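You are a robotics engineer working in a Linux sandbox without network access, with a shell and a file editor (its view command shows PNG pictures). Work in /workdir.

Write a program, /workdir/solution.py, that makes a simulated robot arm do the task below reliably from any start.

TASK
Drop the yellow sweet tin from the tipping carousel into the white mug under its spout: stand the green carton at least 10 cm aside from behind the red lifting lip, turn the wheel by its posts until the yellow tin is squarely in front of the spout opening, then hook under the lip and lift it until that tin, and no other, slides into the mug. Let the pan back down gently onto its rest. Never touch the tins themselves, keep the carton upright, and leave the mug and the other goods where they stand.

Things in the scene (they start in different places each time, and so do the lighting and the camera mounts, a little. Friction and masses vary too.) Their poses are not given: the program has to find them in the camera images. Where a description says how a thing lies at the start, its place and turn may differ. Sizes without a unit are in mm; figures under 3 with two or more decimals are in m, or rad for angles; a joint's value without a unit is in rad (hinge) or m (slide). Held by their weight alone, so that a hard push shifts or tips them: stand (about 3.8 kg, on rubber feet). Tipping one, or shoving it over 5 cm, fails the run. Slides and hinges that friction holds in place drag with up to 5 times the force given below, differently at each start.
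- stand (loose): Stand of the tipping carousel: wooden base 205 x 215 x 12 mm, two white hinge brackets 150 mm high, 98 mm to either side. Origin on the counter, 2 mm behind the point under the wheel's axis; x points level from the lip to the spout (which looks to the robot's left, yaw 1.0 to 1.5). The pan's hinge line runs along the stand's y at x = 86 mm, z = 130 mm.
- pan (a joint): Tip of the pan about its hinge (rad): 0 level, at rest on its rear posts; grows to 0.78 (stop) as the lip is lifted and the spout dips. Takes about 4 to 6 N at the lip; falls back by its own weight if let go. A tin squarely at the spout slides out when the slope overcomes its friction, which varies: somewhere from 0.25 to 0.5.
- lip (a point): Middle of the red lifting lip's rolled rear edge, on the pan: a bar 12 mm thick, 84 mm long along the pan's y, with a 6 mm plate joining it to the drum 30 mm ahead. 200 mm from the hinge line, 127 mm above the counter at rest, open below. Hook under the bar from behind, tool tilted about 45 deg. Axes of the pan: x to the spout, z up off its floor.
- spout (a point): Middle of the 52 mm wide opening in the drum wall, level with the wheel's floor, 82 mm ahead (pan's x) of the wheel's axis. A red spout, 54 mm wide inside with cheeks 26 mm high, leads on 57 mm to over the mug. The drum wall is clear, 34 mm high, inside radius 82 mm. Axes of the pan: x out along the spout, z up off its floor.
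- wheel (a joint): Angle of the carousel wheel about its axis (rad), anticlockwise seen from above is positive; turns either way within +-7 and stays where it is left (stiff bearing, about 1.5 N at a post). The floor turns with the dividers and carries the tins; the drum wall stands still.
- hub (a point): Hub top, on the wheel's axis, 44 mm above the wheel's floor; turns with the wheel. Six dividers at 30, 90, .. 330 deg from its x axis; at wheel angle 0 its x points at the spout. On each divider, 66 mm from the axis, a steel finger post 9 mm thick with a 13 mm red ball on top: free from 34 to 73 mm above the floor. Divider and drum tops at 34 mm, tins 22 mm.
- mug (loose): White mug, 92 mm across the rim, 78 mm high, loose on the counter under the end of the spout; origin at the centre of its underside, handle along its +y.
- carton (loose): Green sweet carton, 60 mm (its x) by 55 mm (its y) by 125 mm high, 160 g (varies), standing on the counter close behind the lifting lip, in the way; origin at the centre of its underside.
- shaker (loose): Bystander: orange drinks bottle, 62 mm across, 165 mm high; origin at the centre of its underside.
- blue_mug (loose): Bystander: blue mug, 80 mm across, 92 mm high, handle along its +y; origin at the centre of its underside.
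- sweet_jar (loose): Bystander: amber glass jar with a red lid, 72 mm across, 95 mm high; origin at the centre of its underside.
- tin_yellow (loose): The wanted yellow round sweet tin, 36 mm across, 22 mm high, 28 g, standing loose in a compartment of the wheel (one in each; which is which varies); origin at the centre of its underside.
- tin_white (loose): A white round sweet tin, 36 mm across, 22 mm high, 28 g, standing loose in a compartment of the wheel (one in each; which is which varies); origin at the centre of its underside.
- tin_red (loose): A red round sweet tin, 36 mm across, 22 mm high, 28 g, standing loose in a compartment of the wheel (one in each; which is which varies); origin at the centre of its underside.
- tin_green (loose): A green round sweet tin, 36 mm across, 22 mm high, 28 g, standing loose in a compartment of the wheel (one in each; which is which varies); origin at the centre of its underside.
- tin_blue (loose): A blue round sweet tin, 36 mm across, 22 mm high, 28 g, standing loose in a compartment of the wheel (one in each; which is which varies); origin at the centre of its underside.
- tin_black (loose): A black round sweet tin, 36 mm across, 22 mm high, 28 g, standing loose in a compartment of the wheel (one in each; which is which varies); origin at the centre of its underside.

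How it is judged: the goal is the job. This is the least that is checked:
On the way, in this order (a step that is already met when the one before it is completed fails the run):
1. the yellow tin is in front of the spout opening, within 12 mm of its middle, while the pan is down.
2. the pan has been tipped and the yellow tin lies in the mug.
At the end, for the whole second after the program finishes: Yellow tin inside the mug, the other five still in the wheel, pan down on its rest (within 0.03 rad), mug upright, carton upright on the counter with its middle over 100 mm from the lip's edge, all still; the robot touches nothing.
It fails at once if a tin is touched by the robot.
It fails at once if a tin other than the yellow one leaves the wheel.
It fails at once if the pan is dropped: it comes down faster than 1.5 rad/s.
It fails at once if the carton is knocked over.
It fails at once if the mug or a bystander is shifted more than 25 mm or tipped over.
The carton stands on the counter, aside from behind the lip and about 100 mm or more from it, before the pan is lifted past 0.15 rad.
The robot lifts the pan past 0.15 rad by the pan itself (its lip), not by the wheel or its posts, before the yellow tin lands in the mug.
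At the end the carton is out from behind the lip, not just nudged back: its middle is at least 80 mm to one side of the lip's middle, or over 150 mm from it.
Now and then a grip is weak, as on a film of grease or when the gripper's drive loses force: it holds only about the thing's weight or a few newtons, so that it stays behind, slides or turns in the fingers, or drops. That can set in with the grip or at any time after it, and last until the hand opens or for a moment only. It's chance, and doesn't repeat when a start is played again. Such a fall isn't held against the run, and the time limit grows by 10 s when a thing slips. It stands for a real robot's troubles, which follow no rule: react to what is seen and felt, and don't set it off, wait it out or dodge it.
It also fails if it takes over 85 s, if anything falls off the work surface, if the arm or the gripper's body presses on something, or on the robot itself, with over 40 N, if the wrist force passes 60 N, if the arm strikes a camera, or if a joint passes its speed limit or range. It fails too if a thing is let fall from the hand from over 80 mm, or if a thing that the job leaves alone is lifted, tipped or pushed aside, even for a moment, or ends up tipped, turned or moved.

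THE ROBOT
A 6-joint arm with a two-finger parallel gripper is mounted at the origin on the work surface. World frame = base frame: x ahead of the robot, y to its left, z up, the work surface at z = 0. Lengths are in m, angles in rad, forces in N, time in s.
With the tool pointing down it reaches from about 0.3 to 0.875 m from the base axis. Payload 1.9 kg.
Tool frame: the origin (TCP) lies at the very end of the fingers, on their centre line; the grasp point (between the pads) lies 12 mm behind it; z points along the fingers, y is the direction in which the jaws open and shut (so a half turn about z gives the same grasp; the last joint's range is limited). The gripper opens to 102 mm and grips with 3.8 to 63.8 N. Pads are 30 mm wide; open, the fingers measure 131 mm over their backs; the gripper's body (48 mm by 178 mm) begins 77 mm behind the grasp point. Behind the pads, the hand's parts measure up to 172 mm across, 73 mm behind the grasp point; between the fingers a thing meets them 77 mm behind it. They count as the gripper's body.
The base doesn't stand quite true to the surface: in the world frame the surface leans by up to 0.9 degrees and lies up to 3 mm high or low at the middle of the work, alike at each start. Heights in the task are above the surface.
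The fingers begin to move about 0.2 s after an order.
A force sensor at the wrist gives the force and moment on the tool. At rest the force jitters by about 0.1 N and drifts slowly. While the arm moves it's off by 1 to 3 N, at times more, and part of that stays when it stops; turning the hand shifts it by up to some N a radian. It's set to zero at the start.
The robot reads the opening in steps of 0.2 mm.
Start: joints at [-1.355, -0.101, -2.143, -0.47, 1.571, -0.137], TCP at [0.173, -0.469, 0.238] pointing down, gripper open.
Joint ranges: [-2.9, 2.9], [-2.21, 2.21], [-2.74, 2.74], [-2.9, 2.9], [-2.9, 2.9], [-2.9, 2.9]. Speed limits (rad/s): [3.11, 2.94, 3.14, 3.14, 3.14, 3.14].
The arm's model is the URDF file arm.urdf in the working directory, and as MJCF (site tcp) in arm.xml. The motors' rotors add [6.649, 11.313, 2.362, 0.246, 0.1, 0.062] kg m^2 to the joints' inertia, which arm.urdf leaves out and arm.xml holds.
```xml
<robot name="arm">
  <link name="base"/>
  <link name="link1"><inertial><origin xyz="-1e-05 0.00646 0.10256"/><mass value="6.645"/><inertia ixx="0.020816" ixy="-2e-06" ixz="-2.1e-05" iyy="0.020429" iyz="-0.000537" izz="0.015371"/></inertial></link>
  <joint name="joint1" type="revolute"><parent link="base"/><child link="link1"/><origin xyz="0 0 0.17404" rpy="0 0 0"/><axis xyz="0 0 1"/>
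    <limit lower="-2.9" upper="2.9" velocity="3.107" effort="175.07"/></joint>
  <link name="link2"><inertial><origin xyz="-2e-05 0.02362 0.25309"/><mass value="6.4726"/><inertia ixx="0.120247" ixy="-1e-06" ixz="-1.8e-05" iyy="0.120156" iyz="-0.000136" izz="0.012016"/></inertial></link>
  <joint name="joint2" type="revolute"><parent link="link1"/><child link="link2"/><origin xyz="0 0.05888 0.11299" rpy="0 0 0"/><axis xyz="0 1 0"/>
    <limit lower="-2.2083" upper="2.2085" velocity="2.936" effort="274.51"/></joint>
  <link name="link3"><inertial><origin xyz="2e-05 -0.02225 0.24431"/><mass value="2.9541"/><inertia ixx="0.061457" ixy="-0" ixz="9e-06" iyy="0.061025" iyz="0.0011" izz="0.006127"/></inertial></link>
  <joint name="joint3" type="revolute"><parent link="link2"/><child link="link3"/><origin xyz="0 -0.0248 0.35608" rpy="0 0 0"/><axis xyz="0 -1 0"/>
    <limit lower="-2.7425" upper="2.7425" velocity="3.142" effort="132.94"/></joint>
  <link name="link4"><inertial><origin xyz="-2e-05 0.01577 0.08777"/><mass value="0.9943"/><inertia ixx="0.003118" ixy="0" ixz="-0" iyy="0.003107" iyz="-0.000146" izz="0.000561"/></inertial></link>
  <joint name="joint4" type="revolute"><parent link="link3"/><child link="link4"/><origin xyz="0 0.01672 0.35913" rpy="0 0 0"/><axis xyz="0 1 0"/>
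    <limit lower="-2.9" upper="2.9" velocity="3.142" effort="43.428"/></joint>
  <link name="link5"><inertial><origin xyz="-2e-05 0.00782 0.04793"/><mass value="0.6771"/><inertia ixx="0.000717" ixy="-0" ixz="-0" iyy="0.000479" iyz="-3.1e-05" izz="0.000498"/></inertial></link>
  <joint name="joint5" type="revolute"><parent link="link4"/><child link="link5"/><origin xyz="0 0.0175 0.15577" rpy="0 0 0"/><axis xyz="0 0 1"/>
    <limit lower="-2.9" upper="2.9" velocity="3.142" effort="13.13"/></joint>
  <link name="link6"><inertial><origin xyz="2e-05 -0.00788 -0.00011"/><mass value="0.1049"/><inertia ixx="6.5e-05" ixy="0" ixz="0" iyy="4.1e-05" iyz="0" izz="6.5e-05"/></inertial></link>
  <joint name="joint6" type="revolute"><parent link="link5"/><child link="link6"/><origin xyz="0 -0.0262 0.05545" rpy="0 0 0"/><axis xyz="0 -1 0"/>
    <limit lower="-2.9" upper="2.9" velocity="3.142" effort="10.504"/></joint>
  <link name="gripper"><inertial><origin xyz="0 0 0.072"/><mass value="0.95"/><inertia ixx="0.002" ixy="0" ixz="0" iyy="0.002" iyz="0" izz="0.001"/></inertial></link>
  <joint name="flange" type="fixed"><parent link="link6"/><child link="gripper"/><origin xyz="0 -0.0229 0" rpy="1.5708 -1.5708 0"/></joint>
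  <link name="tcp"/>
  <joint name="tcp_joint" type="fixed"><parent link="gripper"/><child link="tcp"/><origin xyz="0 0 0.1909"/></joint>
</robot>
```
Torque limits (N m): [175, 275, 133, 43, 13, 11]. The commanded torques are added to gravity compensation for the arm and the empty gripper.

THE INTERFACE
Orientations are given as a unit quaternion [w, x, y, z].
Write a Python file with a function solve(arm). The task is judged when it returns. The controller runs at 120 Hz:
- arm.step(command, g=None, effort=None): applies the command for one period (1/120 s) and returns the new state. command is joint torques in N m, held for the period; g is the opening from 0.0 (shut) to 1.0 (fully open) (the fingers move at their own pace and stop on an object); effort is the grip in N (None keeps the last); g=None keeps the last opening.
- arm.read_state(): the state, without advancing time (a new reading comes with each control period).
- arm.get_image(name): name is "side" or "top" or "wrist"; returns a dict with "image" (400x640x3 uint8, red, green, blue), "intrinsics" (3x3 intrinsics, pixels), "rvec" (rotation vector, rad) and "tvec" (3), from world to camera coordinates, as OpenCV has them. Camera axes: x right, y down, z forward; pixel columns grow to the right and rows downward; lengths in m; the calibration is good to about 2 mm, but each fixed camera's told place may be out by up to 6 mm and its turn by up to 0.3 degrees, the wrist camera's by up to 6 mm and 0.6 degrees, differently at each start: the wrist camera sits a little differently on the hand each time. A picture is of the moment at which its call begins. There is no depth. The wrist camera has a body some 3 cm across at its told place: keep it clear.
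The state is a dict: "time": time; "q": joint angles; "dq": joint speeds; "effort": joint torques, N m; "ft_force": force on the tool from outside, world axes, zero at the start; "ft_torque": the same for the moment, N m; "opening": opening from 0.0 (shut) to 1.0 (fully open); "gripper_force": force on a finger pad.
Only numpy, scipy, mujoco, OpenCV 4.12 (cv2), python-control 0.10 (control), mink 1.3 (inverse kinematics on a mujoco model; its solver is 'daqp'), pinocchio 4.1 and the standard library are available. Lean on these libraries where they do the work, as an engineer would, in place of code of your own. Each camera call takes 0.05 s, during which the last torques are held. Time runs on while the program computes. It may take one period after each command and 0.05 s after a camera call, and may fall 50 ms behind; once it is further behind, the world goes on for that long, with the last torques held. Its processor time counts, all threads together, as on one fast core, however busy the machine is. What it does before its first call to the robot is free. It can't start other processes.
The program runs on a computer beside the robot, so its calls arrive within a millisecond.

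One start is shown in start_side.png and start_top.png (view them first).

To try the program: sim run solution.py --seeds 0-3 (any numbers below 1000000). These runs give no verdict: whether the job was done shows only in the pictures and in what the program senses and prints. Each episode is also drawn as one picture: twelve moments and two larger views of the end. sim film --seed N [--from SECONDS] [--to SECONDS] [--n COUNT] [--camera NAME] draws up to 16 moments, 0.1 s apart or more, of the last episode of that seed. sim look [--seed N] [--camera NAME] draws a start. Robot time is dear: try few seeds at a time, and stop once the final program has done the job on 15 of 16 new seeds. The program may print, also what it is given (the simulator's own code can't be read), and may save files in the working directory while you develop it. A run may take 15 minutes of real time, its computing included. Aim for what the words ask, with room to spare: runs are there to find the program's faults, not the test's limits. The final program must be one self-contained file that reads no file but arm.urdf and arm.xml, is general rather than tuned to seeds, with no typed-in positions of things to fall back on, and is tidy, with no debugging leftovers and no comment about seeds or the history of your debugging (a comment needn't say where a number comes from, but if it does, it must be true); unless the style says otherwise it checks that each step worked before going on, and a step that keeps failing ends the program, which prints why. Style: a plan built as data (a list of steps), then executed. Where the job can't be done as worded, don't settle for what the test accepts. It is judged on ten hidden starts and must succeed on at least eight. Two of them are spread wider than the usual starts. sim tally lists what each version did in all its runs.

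```bash
cd /workdir; ls -la; cat arm.xml; sim --help; nproc
```

View /workdir/start_side.png

View /workdir/start_top.png

```text
total 712
drwxr-xr-x  3 agent agent   4096 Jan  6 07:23 .
drwxr-xr-x 23 root  root    4096 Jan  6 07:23 ..
-rw-r--r--  1 agent agent   3054 Jan  1  1970 arm.urdf
-rw-r--r--  1 agent agent   2091 Jan  1  1970 arm.xml
drwxr-xr-x  2 agent agent   4096 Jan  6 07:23 pics
-rw-r--r--  1 agent agent 378938 Jan  1  1970 start_side.png
-rw-r--r--  1 agent agent 326820 Jan  1  1970 start_top.png
<mujoco model="arm">
  <compiler angle="radian" eulerseq="XYZ"/>
  <worldbody>
    <body name="link1" pos="0 0 0.17404" euler="0 0 0">
      <joint name="joint1" axis="0 0 1" range="-2.9 2.9" armature="6.65"/>
      <inertial pos="-1e-05 0.00646 0.10256" mass="6.645" fullinertia="0.020816 0.020429 0.015371 -2e-06 -2.1e-05 -0.000537"/>
      <body name="link2" pos="0 0.05888 0.11299" euler="0 0 0">
        <joint name="joint2" axis="0 1 0" range="-2.2083 2.2085" armature="11.3"/>
        <inertial pos="-2e-05 0.02362 0.25309" mass="6.4726" fullinertia="0.120247 0.120156 0.012016 -1e-06 -1.8e-05 -0.000136"/>
        <body name="link3" pos="0 -0.0248 0.35608" euler="0 0 0">
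          <joint name="joint3" axis="0 -1 0" range="-2.7425 2.7425" armature="2.36"/>
          <inertial pos="2e-05 -0.02225 0.24431" mass="2.9541" fullinertia="0.061457 0.061025 0.006127 -0 9e-06 0.0011"/>
          <body name="link4" pos="0 0.01672 0.35913" euler="0 0 0">
            <joint name="joint4" axis="0 1 0" range="-2.9 2.9" armature="0.246"/>
            <inertial pos="-2e-05 0.01577 0.08777" mass="0.9943" fullinertia="0.003118 0.003107 0.000561 0 -0 -0.000146"/>
            <body name="link5" pos="0 0.0175 0.15577" euler="0 0 0">
              <joint name="joint5" axis="0 0 1" range="-2.9 2.9" armature="0.0996"/>
              <inertial pos="-2e-05 0.00782 0.04793" mass="0.6771" fullinertia="0.000717 0.000479 0.000498 -0 -0 -3.1e-05"/>
              <body name="link6" pos="0 -0.0262 0.05545" euler="0 0 0">
                <joint name="joint6" axis="0 -1 0" range="-2.9 2.9" armature="0.0619"/>
                <inertial pos="2e-05 -0.00788 -0.00011" mass="0.1049" fullinertia="6.5e-05 4.1e-05 6.5e-05 0 0 0"/>
                <body name="gripper" pos="0 -0.0229 0" euler="1.5708 -1.5708 0">
                  <inertial pos="0 0 0.072" mass="0.95" diaginertia="0.002 0.002 0.001"/>
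                  <site name="tcp" pos="0 0 0.1909"/>
                </body>
              </body>
            </body>
          </body>
        </body>
      </body>
    </body>
  </worldbody>
</mujoco>usage: sim [-h] {run,look,film,tally} ...

positional arguments:
  {run,look,film,tally}

options:
  -h, --help            show this help message and exit
4
```

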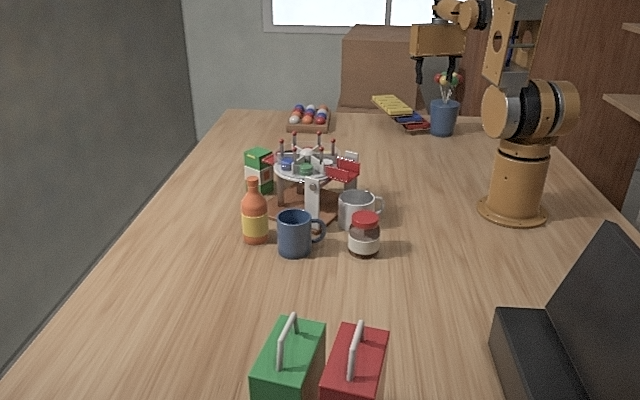

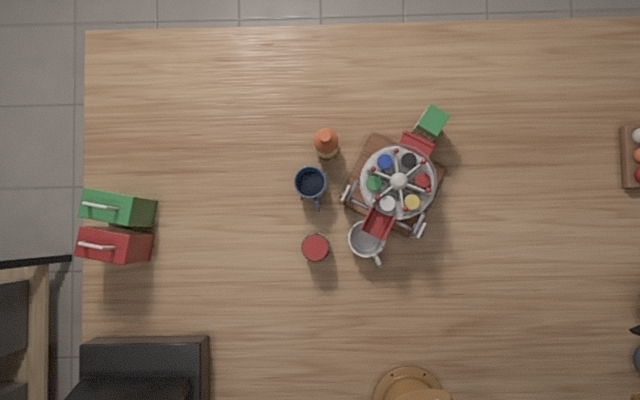

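```bash
cd /workdir; for c in run look film tally; do sim $c --help; done; 
cat > probe.py <<'E'
import numpy as np, cv2, pickle
def solve(arm):
    print(arm.read_state())
    for n in ['side','top','wrist']:
        d=arm.get_image(n)
        R=cv2.Rodrigues(np.array(d['rvec']))[0]
        print(n,d['intrinsics'],R,-R.T@np.array(d['tvec']))
E
sim run probe.py --seeds 0; ls pics
```

```text
usage: sim run [-h] [--seeds SEEDS] [--film] program

positional arguments:
  program

options:
  -h, --help     show this help message and exit
  --seeds SEEDS
  --film
usage: sim look [-h] [--seed SEED] [--camera CAMERA]

options:
  -h, --help       show this help message and exit
  --seed SEED
  --camera CAMERA
usage: sim film [-h] [--seed SEED] [--from START] [--to STOP] [--n N]
                [--camera CAMERA]

options:
  -h, --help       show this help message and exit
  --seed SEED
  --from START
  --to STOP
  --n N
  --camera CAMERA
usage: sim tally [-h] [program]

positional arguments:
  program

options:
  -h, --help  show this help message and exit
seed 0: ran (1.45 s)
  peaks (forces smoothed over 0.04 s; joint_speed as a share of its limit): {'wrist_N': 0.02, 'joint_speed': 0.0}
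  printed:
    {'time': 0.0, 'q': array([-1.35502642, -0.10091978, -2.14336293, -0.46978716,  1.57079758,
           -0.13706622]), 'dq': array([ 1.53260114e-03, -8.85774860e-04, -3.09328278e-03, -1.28148035e-03,
           -2.55033765e-03, -9.93738725e-05]), 'effort': array([ 4.98715369e-02, -1.53947523e+01,  1.93445843e+01, -4.52779507e+00,
            2.03261082e-03,  9.01164750e-03]), 'ft_force': array([0., 0., 0.]), 'ft_torque': array([-4.23307307e-05, -5.95606904e-04,  3.60288810e-04]), 'gripper_force': 0.0, 'opening': 1.0006865437426442}
    side [[487.09079934   0.         322.10351101]
     [  0.         487.09079934 192.23214553]
     [  0.           0.           1.        ]] [[-0.9943753  -0.10293445  0.02494516]
     [-0.06840682  0.44436297 -0.89323125]
     [ 0.08085956 -0.88991351 -0.44890498]] [0.43624723 1.19792734 0.63692996]
    top [[491.3003408    0.         329.72378615]
     [  0.         491.3003408  201.4186868 ]
     [  0.           0.           1.        ]] [[-0.00736529 -0.99996262 -0.00452879]
     [-0.99848848  0.00760096 -0.05443334]
     [ 0.05446573  0.00412102 -0.99850714]] [0.46506734 0.17094685 1.26399438]
    wrist [[280.39652905   0.         318.5339826 ]
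     [  0.         280.39652905 203.04835083]
     [  0.           0.           1.        ]] [[-9.38976744e-01 -3.43980612e-01  1.16033890e-04]
     [-3.34718851e-01  9.13772215e-01  2.30181731e-01]
     [-7.92840812e-02  2.16096454e-01 -9.73147654e-01]] [ 0.20736444 -0.526345    0.40758569]
1 run
```

```bash
cd /workdir; for s in 0 1 2 3 4 5; do sim look --seed $s --camera top; done; sim look --seed 0; ls -la . pics
```

```text
picture: /workdir/pics/look_1.png
picture: /workdir/pics/look_2.png
picture: /workdir/pics/look_3.png
picture: /workdir/pics/look_4.png
picture: /workdir/pics/look_5.png
picture: /workdir/pics/look_6.png
picture: /workdir/pics/look_7.png
.:
total 716
drwxr-xr-x  3 agent agent   4096 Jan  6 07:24 .
drwxr-xr-x 23 root  root    4096 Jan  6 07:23 ..
-rw-r--r--  1 agent agent   3054 Jan  1  1970 arm.urdf
-rw-r--r--  1 agent agent   2091 Jan  1  1970 arm.xml
drwxr-xr-x  2 agent agent   4096 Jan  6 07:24 pics
-rw-r--r--  1 agent agent    248 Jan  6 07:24 probe.py
-rw-r--r--  1 agent agent 378938 Jan  1  1970 start_side.png
-rw-r--r--  1 agent agent 326820 Jan  1  1970 start_top.png

pics:
total 2320
drwxr-xr-x 2 agent agent   4096 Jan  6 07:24 .
drwxr-xr-x 3 agent agent   4096 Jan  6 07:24 ..
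-rw-r--r-- 1 agent agent 327159 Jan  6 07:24 look_1.png
-rw-r--r-- 1 agent agent 328823 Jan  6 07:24 look_2.png
-rw-r--r-- 1 agent agent 330876 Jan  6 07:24 look_3.png
-rw-r--r-- 1 agent agent 328091 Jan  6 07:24 look_4.png
-rw-r--r-- 1 agent agent 327903 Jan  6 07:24 look_5.png
-rw-r--r-- 1 agent agent 334340 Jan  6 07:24 look_6.png
-rw-r--r-- 1 agent agent 375691 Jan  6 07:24 look_7.png
```

```bash
cd /workdir; python3 -c "
import cv2,numpy as np
I=[cv2.imread(f'pics/look_{i}.png') for i in range(1,7)]
cv2.imwrite('m.png',np.vstack([np.hstack(I[i:i+2]) for i in (0,2,4)]))"
```

View /workdir/m.png

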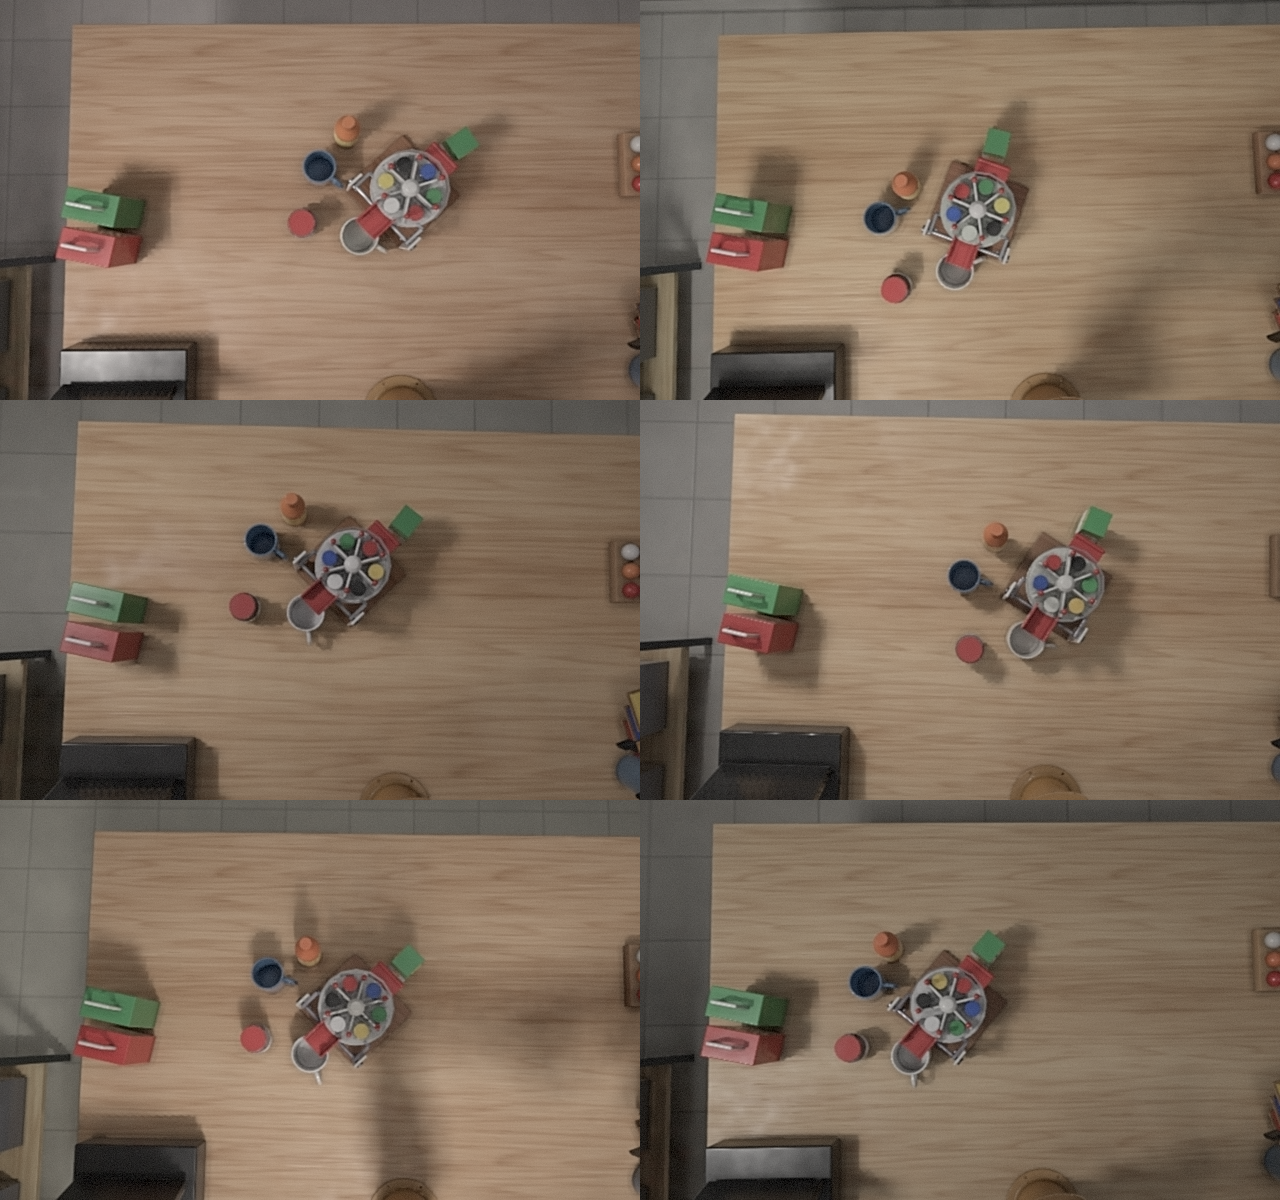

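```bash
cd /workdir; mkdir -p data; cat > motion.py <<'E'
import cv2
import mink
import mujoco
import numpy as np
from scipy.interpolate import CubicSpline
from scipy.spatial.transform import Rotation, Slerp

DT = 1 / 120
UP = np.array([0.0, 0.0, 1.0])

class Failure(Exception):
    pass

def heading(angle):
    return np.array([np.cos(angle), np.sin(angle), 0.0])

def tool_frame(yaw, tilt=0.0):
    z = -UP * np.cos(tilt) - heading(yaw) * np.sin(tilt)
    y = np.cross(heading(yaw), UP)
    return np.column_stack([np.cross(y, z), y, z])

class Robot:
    def __init__(self, arm):
        self.arm = arm
        self.model = mujoco.MjModel.from_xml_path("arm.xml")
        self.model.opt.gravity[:] = 0
        self.data = mujoco.MjData(self.model)
        self.config = mink.Configuration(self.model)
        self.task = mink.FrameTask("tcp", "site", position_cost=1.0, orientation_cost=0.3, lm_damping=1e-3)
        self.limits = [mink.ConfigurationLimit(self.model, min_distance_from_limits=0.08)]
        self.state = arm.read_state()
        self.q_ref = self.state["q"].copy()
        self.bias = np.zeros(6)
        self.g=1.0; self.effort=20
        self.log=[]
    def fk(self,q):
        self.data.qpos[:]=q
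        mujoco.mj_kinematics(self.model,self.data)
        return self.data.site_xpos[0].copy(), self.data.site_xmat[0].reshape(3,3).copy()
    def ik(self,p,R,q):
        self.config.update(q)
        self.task.set_target(mink.SE3.from_rotation_and_translation(mink.SO3.from_matrix(R),p))
        for _ in range(25):
            v=mink.solve_ik(self.config,[self.task],1.0,"daqp",damping=1e-7,limits=self.limits)
            self.config.integrate_inplace(v*min(1,0.5/(np.abs(v).max()+1e-9)),1.0)
            if np.abs(v).max()<1e-3: break
        if np.linalg.norm(self.task.compute_error(self.config))>1e-3: raise Failure("reach")
        return self.config.q
    def tick(self,q,dq=np.zeros(6),ddq=np.zeros(6)):
        s=self.state
        self.data.qpos[:]=s["q"]; self.data.qvel[:]=dq
        mujoco.mj_forward(self.model,self.data)
        e=q-s["q"]; de=dq-s["dq"]
        acc=ddq+900*e+50*de
        self.bias+=DT*4000*e
        tau=np.zeros(6); mujoco.mj_mulM(self.model,self.data,tau,acc+self.bias)
        tau+=self.data.qfrc_bias
        self.q_ref=q
        self.log.append(np.r_[s["time"],q,s["q"],dq,s["dq"],tau,s["ft_force"],ddq])
        self.state=self.arm.step(tau,self.g,self.effort)
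    def hold(self,T):
        for _ in range(int(T/DT)): self.tick(self.q_ref)
    def go(self,q1,T):
        q0=self.q_ref.copy(); d=q1-q0
        for t in np.arange(DT,T,DT):
            u=t/T
            self.tick(q0+d*(10*u**3-15*u**4+6*u**5),d*30*u*u*(1-u)**2/T,d*(60*u-180*u*u+120*u**3)/T/T)
        self.tick(q1)
E
cat motion.py > probe.py; cat >> probe.py <<'E'
import pickle,time
def solve(arm):
    r=Robot(arm)
    D={'top':arm.get_image('top'),'side':arm.get_image('side'),'views':[]}
    r.state=arm.read_state()
    print(r.fk(r.q_ref))
    hub=np.array([0.555,-0.02,0])
    q=r.ik(np.array([.173,-.469,.3]),r.fk(r.q_ref)[1],r.q_ref); r.go(q,.7)
    for yaw,tilt,off in [(-1.5,0,.02),(0,0,.02),(1.5,0,.02),(0,.5,.05)]:
        t=time.process_time()
        q=r.ik(hub+heading(yaw)*-off+UP*(.28 if not tilt else .27)+heading(yaw)*tilt*.2,tool_frame(yaw,tilt),r.q_ref)
        print(q,time.process_time()-t)
        r.go(q,1.8); r.hold(.3)
        D['views'].append((r.state['q'],r.fk(r.state['q']),arm.get_image('wrist'),arm.get_image('side'),arm.get_image('top')))
        r.hold(.2)
    q0=r.state['q'].copy()
    for i in range(120): s=arm.step(np.zeros(6))
    print('drift',s['q']-q0)
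    D['log']=np.array(r.log)
    pickle.dump(D,open('data/p0.pkl','wb'))
E
sim run probe.py --seeds 0
python3 -c "
import pickle,cv2,numpy as np
np.set_printoptions(precision=4,suppress=True,linewidth=160)
D=pickle.load(open('data/p0.pkl','rb'))
I=[v[2]['image'][...,::-1] for v in D['views']]
cv2.imwrite('m.png',cv2.resize(np.vstack([np.hstack(I[:2]),np.hstack(I[2:])]),None,fx=1.5,fy=1.5,interpolation=cv2.INTER_CUBIC))
for q,(p,R),w,_,_ in D['views']:
    Rc=cv2.Rodrigues(np.array(w['rvec']))[0]; print(R.T@(-Rc.T@w['tvec']-p),(R.T@Rc.T).ravel())
L=D['log']
for l in L[::20]: print(round(l[0],2),(l[1:7]-l[7:13])*1000,l[13:19].round(2),l[25:31].round(1),l[31:34].round(1))
"
```

View /workdir/m.png

```text
seed 0: ran (12.9 s)
  peaks (forces smoothed over 0.04 s; joint_speed as a share of its limit): {'wrist_N': 1.28, 'joint_speed': 0.53}
  printed:
    (array([ 0.17265781, -0.46872216,  0.23773373]), array([[ 3.45556794e-01, -9.38397755e-01, -3.93476633e-04],
           [-9.38396030e-01, -3.45556921e-01,  1.81806652e-03],
           [-1.84203811e-03, -2.59008326e-04, -9.99998270e-01]]))
    [-0.12378317  0.0021504  -1.91853789 -0.34988835  1.57079562  1.37621315] 0.0021202629999999
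    [-0.16528849 -0.0498738  -1.969255   -0.34858548  1.5707927  -0.16529216] 0.002003568999999983
    [-0.19541117  0.0062188  -1.91445599 -0.34988211  1.57079678 -1.69541485] 0.0014639819999999748
    [-0.122727    0.50633642 -1.11219258  0.44909689  1.51206806 -0.10783094] 0.0
    drift [ 3.62803160e-05  2.54015470e-05 -5.48332936e-05  1.53170981e-05
     -2.31102247e-06 -2.02081066e-05]
seed 0 drawn, picture: /workdir/pics/film_2_0.png
1 run
[ 0.0658 -0.0127 -0.17  ] [-0.0017 -0.9736 -0.2283  1.     -0.0017 -0.0001 -0.0003 -0.2283  0.9736]
[ 0.0658 -0.0127 -0.17  ] [-0.0017 -0.9736 -0.2284  1.     -0.0017 -0.     -0.0004 -0.2284  0.9736]
[ 0.0658 -0.0127 -0.17  ] [-0.0016 -0.9736 -0.2283  1.     -0.0017 -0.     -0.0004 -0.2283  0.9736]
[ 0.0658 -0.0127 -0.17  ] [-0.0017 -0.9736 -0.2284  1.     -0.0017 -0.     -0.0004 -0.2284  0.9736]
0.1 [-0.0541 -0.0203  0.0221  0.0363  0.022  -0.0666] [ 0. -0.  0.  0.  0.  0.] [-0.7 -0.9  0.2  0.1 -0.  -0. ] [-0.  -0.1  0. ]
0.27 [ 0.0273 -0.1041  0.6216  2.6872 -0.0593 -0.0033] [ 0.   -0.11  0.19  0.3   0.    0.  ] [ -0.4 -12.8   6.5   1.1  -0.    0. ] [ 0.1 -0.2 -0.9]
0.43 [ 0.2624 -0.0277  0.3204  1.3937  0.0025  0.1497] [ 0.   -0.19  0.33  0.53  0.    0.  ] [ 1.9 -3.3  3.2  0.9  0.   0. ] [-0.1 -0.3  0.1]
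0.6 [ 0.1518 -0.0419  0.0671  0.4506 -0.008   0.413 ] [ 0.   -0.12  0.21  0.33  0.    0.  ] [ 2.1  7.5 -2.2  0.7  0.   0. ] [-0.4 -0.1  0.7]
0.77 [ 0.0568 -0.0562  0.0414 -0.1718 -0.0151  0.4851] [ 0.   -0.    0.01  0.01  0.    0.  ] [1.4 2.  0.6 0.7 0.  0.1] [-0.1  0.1  0.1]
0.93 [ 0.074   0.4472 -0.0006 -0.454   0.0641  1.9982] [ 0.11  0.02  0.01 -0.01 -0.    0.13] [13.9  6.6  2.8  0.6  0.1  0.3] [-0.7 -0.2 -0.6]
1.1 [ 0.0266  0.2601 -0.2205 -3.0611  0.0339  1.1793] [ 0.41  0.06  0.03 -0.03 -0.    0.51] [18.9  7.5  2.4 -0.8  0.2  0.4] [-1.1 -0.4 -0.2]
1.27 [ 0.1236  0.1012 -0.1679 -2.6179  0.0402  0.8692] [ 0.77  0.11  0.06 -0.05 -0.    0.95] [19.1  4.5  2.5 -0.8  0.2  0.4] [-1.4 -0.5 -0.2]
1.43 [ 0.094   0.0102  0.0139 -1.011   0.0189  0.804 ] [ 1.08  0.15  0.09 -0.07 -0.    1.33] [16.5  4.9  2.5 -0.8  0.1  0.4] [-0.1 -1.8 -0.4]
1.6 [ 0.049   0.0487  0.0491 -0.3603  0.0094  0.5829] [ 1.26  0.18  0.1  -0.08 -0.    1.54] [ 8.2  2.8  1.8 -0.7  0.1  0.4] [0.5 0.  0.4]
1.77 [ 0.0929 -0.0319 -0.0682 -0.1181 -0.0528  0.2777] [ 1.26  0.18  0.1  -0.08 -0.    1.55] [ 1.8  2.8  1.2 -0.7  0.   0.3] [ 0.8  1.  -0.8]
1.93 [ 0.0065  0.0452  0.0583 -0.0412  0.0081 -0.0691] [ 1.1   0.16  0.09 -0.07 -0.    1.36] [-5.2  0.7  1.8 -0.7 -0.   0.2] [2.1 0.5 0.2]
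2.1 [-0.0168  0.0551 -0.0213 -0.0652 -0.0891 -0.3781] [ 0.81  0.11  0.07 -0.05 -0.    0.99] [-10.5   0.1   2.   -0.8  -0.1   0.1] [0.8 0.9 0.6]
2.27 [-0.0982 -0.072  -0.0049  0.0051 -0.0656 -0.5771] [ 0.45  0.06  0.04 -0.03 -0.    0.55] [-13.2  -0.4   1.6  -0.8  -0.1   0.1] [0.5 1.4 0.4]
2.43 [-0.0713 -0.0821 -0.0148  0.0006 -0.0162 -0.681 ] [ 0.13  0.02  0.01 -0.01 -0.    0.16] [-7.8 -0.1  1.4 -0.8 -0.1  0.1] [ 0.5  0.8 -0.4]
2.6 [-0.0225  0.0146 -0.0067  0.0492  0.0524 -0.5922] [0. 0. 0. 0. 0. 0.] [ 2.3  2.4  1.4 -0.8  0.   0.2] [ 0.4 -0.1 -0.1]
2.77 [-0.1261 -0.0619 -0.045   0.1023 -0.0062 -0.4917] [0. 0. 0. 0. 0. 0.] [ 2.3  1.9  1.7 -0.8  0.   0.1] [ 0.6  0.  -0.2]
3.08 [-0.1227 -0.0849  0.002   0.0586  0.0142 -0.5301] [0. 0. 0. 0. 0. 0.] [ 1.2  1.1  1.6 -0.7  0.   0.1] [ 0.5 -0.3 -0.2]
3.25 [-0.117  -0.0446 -0.0464  0.0844 -0.005  -0.5522] [-0. -0. -0.  0. -0. -0.] [ 1.8 -0.4  1.4 -0.7  0.   0.1] [ 0.5 -0.2 -0.1]
3.42 [-0.4103 -0.3526 -0.4459  0.0641  0.0071 -4.3584] [-0.01 -0.01 -0.01  0.   -0.   -0.2 ] [-3.4 -4.3 -1.3 -0.6 -0.  -0.3] [ 0.2 -0.2 -0.1]
3.58 [-0.3184 -0.1607 -0.6763  0.1355  0.0232 -2.2473] [-0.02 -0.02 -0.02  0.   -0.   -0.61] [-2.4 -4.7 -2.  -0.5 -0.  -0.4] [ 0.4 -0.2 -0. ]
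3.75 [-0.0795 -0.0335 -0.2652  0.2287  0.0294 -1.2847] [-0.03 -0.04 -0.03  0.   -0.   -1.06] [-1.  -2.3 -2.9 -0.3  0.  -0.5] [ 0.1  0.3 -0.4]
3.92 [-0.0179 -0.0203  0.002   0.4108 -0.0204 -0.8505] [-0.04 -0.05 -0.05  0.   -0.   -1.41] [-3.1 -5.1 -1.8 -0.3 -0.  -0.4] [-0.1  0.3 -0.7]
4.08 [ 0.0343  0.0031 -0.0144  0.6554 -0.035  -0.5615] [-0.04 -0.05 -0.05  0.   -0.   -1.59] [-2.6 -1.7 -2.5 -0.  -0.  -0.4] [-0.4 -0.6  0. ]
4.25 [ 0.0122 -0.0144 -0.0024  0.8757  0.0286 -0.203 ] [-0.04 -0.05 -0.05  0.   -0.   -1.56] [-2.5 -2.6 -2.   0.1 -0.  -0.3] [-0.9 -0.3  0.4]
4.42 [ 0.0253 -0.0682  0.0556  1.0369 -0.0049  0.074 ] [-0.04 -0.04 -0.04  0.   -0.   -1.32] [-2.4 -1.8 -1.7  0.4 -0.  -0.2] [-1.9 -0.  -0. ]
4.58 [-0.0084 -0.0283  0.1501  1.2358 -0.0277  0.4524] [-0.02 -0.03 -0.03  0.   -0.   -0.93] [-2.8 -1.5 -2.2  0.7 -0.  -0.1] [-1.4 -0.6 -0. ]
4.75 [ 0.0291 -0.0334  0.048   0.8894  0.0012  0.5983] [-0.01 -0.02 -0.02  0.   -0.   -0.47] [-2.3 -0.6 -1.8  0.8 -0.  -0.1] [-1.7 -1.1  0.1]
4.92 [ 0.0402 -0.0071  0.0406  0.3219 -0.0025  0.6473] [-0.   -0.   -0.    0.   -0.   -0.11] [-3.7 -3.6 -1.2  0.7 -0.  -0.1] [-1.6 -0.6 -0. ]
5.08 [ 0.0401  0.0527  0.0805  0.163  -0.032   0.5377] [0. 0. 0. 0. 0. 0.] [-1.7 -0.5 -2.1  0.9 -0.  -0.2] [-1.8 -0.7 -0.1]
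5.25 [0.0175 0.0363 0.1147 0.1554 0.0087 0.5846] [0. 0. 0. 0. 0. 0.] [-2.1 -0.3 -1.7  0.8 -0.  -0.1] [-1.9 -0.9 -0.1]
5.57 [ 0.0634  0.0309  0.0471  0.2058 -0.0095  0.5261] [0. 0. 0. 0. 0. 0.] [-2.  -2.2 -1.2  0.8 -0.  -0.1] [-1.9 -0.7 -0.1]
5.73 [ 0.0806  0.0158  0.1339  0.1267 -0.0509  0.3836] [-0.    0.    0.   -0.    0.   -0.01] [-1.9 -1.5 -1.2  0.9 -0.  -0.2] [-1.8 -0.7  0.1]
5.9 [-0.0574  0.35    0.7769  0.1766 -0.0085 -0.8701] [-0.01  0.01  0.01 -0.    0.   -0.27] [-3.2  2.1  2.7  0.6 -0.  -0.3] [-1.8 -0.9  0.2]
6.07 [-0.0346  0.2433  0.5017  0.0768 -0.0302 -0.8271] [-0.01  0.03  0.02 -0.    0.   -0.69] [-3.2  4.6  2.1  0.7 -0.1 -0.4] [-1.9 -0.3  0.4]
6.23 [ 0.0031  0.0841  0.2183 -0.0435  0.     -0.731 ] [-0.02  0.04  0.04 -0.    0.   -1.13] [-3.9  5.2  2.7  0.6 -0.1 -0.4] [-2.5 -1.4  0.1]
6.4 [-0.0575 -0.0792  0.0585 -0.2756 -0.0166 -0.6889] [-0.03  0.05  0.05 -0.    0.   -1.45] [-3.5  4.7  1.8  0.6 -0.  -0.4] [-2.3 -1.2 -0.4]
6.57 [ 0.0197  0.059  -0.0328 -0.4765 -0.02   -0.4201] [-0.03  0.06  0.06 -0.    0.   -1.59] [-3.4  5.4  2.   0.4 -0.  -0.3] [-2.7 -2.4 -0.3]
6.73 [-0.0132 -0.0227 -0.1062 -0.6563 -0.0447 -0.099 ] [-0.03  0.06  0.05 -0.    0.   -1.52] [-1.9  2.5  2.   0.2 -0.  -0.3] [-2.1 -2.6  0.2]
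6.9 [-0.0017 -0.0128 -0.0454 -0.9204 -0.0082  0.1876] [-0.02  0.05  0.04 -0.    0.   -1.24] [-3.4  2.2  2.  -0.  -0.  -0.2] [-2.  -2.8  0.9]
7.07 [ 0.0301  0.034  -0.1884 -1.028   0.0137  0.5378] [-0.02  0.03  0.03 -0.    0.   -0.83] [-2.2  2.4  1.3 -0.2 -0.  -0.1] [-1.6 -2.8  0.4]
7.23 [-0.0423 -0.021  -0.0343 -1.0637  0.0168  0.6904] [-0.01  0.01  0.01 -0.    0.   -0.39] [-3.1  2.3  1.8 -0.5 -0.  -0. ] [-1.3 -2.6 -0.2]
7.4 [ 0.0554 -0.0172 -0.0855 -1.1326 -0.0024  0.6472] [-0.    0.    0.   -0.    0.   -0.06] [-1.8  3.9  1.3 -0.7 -0.  -0.1] [-1.3 -3.2  0.1]
7.57 [ 0.0634  0.0037 -0.108  -0.8346 -0.056   0.4829] [0. 0. 0. 0. 0. 0.] [-1.7 -0.5  2.3 -0.9 -0.  -0.1] [-1.2 -3.1  0.1]
7.73 [ 0.0598  0.0029 -0.1264 -0.3456 -0.0203  0.5506] [0. 0. 0. 0. 0. 0.] [-1.4  3.   1.  -0.8 -0.  -0.1] [-1.1 -2.9 -0. ]
8.05 [ 0.0667 -0.0705 -0.134  -0.352  -0.0644  0.5726] [0. 0. 0. 0. 0. 0.] [-2.   0.9  1.5 -0.9 -0.  -0.1] [-1.1 -2.8 -0.2]
8.22 [ 0.1183  0.0507  0.1539  0.5421 -0.0587  1.5845] [ 0.    0.01  0.02  0.02 -0.    0.04] [ 0.1  6.9  4.  -0.2 -0.   0.2] [-1.5 -2.9  0.2]
8.38 [ 0.4232  0.0501  0.5201  4.1089 -1.1519  3.4807] [ 0.02  0.11  0.18  0.18 -0.01  0.36] [ 3.1 14.6  5.3  1.1 -0.2  0.4] [-1.9 -3.   0.3]
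8.55 [ 0.1788 -0.0027  0.2333  1.8152 -0.8422  1.7406] [ 0.04  0.26  0.41  0.41 -0.03  0.81] [ 2.7 14.   6.5  1.2 -0.2  0.4] [-1.8 -3.  -0.1]
8.72 [ 0.0704 -0.0339  0.173   0.9018 -0.3966  1.0371] [ 0.06  0.39  0.63  0.63 -0.05  1.25] [ 2.3 12.4  5.7  1.2 -0.2  0.4] [-1.7 -3.   0.9]
8.88 [ 0.0123  0.0116  0.1296  0.4654 -0.1343  0.7458] [ 0.07  0.49  0.78  0.78 -0.06  1.55] [ 1.5  8.8  4.8  1.1 -0.2  0.4] [-2.1 -2.4 -0.2]
9.05 [-0.0316 -0.039   0.0808  0.2429 -0.0672  0.4288] [ 0.08  0.52  0.84  0.83 -0.06  1.65] [ 4.6  3.2  2.6  1.1 -0.2  0.3] [-2.6 -2.4  0.7]
9.22 [-0.0403  0.0525  0.0844 -0.0016 -0.0287  0.1064] [ 0.07  0.48  0.77  0.77 -0.06  1.53] [ 2.6 -1.   2.   0.8 -0.2  0.2] [-2.2 -2.2 -0.1]
9.38 [-0.0041 -0.0059  0.0094 -0.1388 -0.0261 -0.3214] [ 0.06  0.38  0.61  0.61 -0.04  1.21] [ 2.8 -5.   0.6  0.7 -0.2  0.1] [-1.7 -1.3  0.8]
9.55 [-0.0577 -0.0058 -0.1451 -0.3072  0.0457 -0.5689] [ 0.04  0.24  0.39  0.39 -0.03  0.77] [ 0.9 -7.  -1.5  0.6 -0.2  0.1] [-1.5 -0.8  0.5]
9.72 [ 0.0073 -0.0975 -0.0655 -0.2915  0.0679 -0.6902] [ 0.01  0.1   0.16  0.16 -0.01  0.32] [ 1.4 -8.3 -0.1  0.5 -0.2  0. ] [-1.9 -0.8  0.5]
9.88 [-0.0725 -0.0877 -0.089  -0.3394  0.013  -0.7053] [ 0.    0.01  0.01  0.01 -0.    0.03] [ 1.1 -1.6  0.9  0.6 -0.2  0.1] [-1.6 -0.9  0.7]
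10.05 [-0.0628 -0.1118 -0.1092 -0.2135  0.0933 -0.6142] [0. 0. 0. 0. 0. 0.] [ 1.9  2.8  2.2  0.7 -0.2  0.1] [-1.8 -0.9  0.7]
10.22 [-0.1234 -0.117  -0.2093 -0.2707  0.0484 -0.6136] [0. 0. 0. 0. 0. 0.] [ 1.4  1.9  1.4  0.7 -0.2  0.1] [-1.8 -0.9  0.8]
10.53 [-0.1042 -0.1357 -0.2559 -0.2807  0.09   -0.6381] [0. 0. 0. 0. 0. 0.] [ 0.6 -0.8  1.4  0.6 -0.2  0.1] [-1.6 -0.8  0.8]
```

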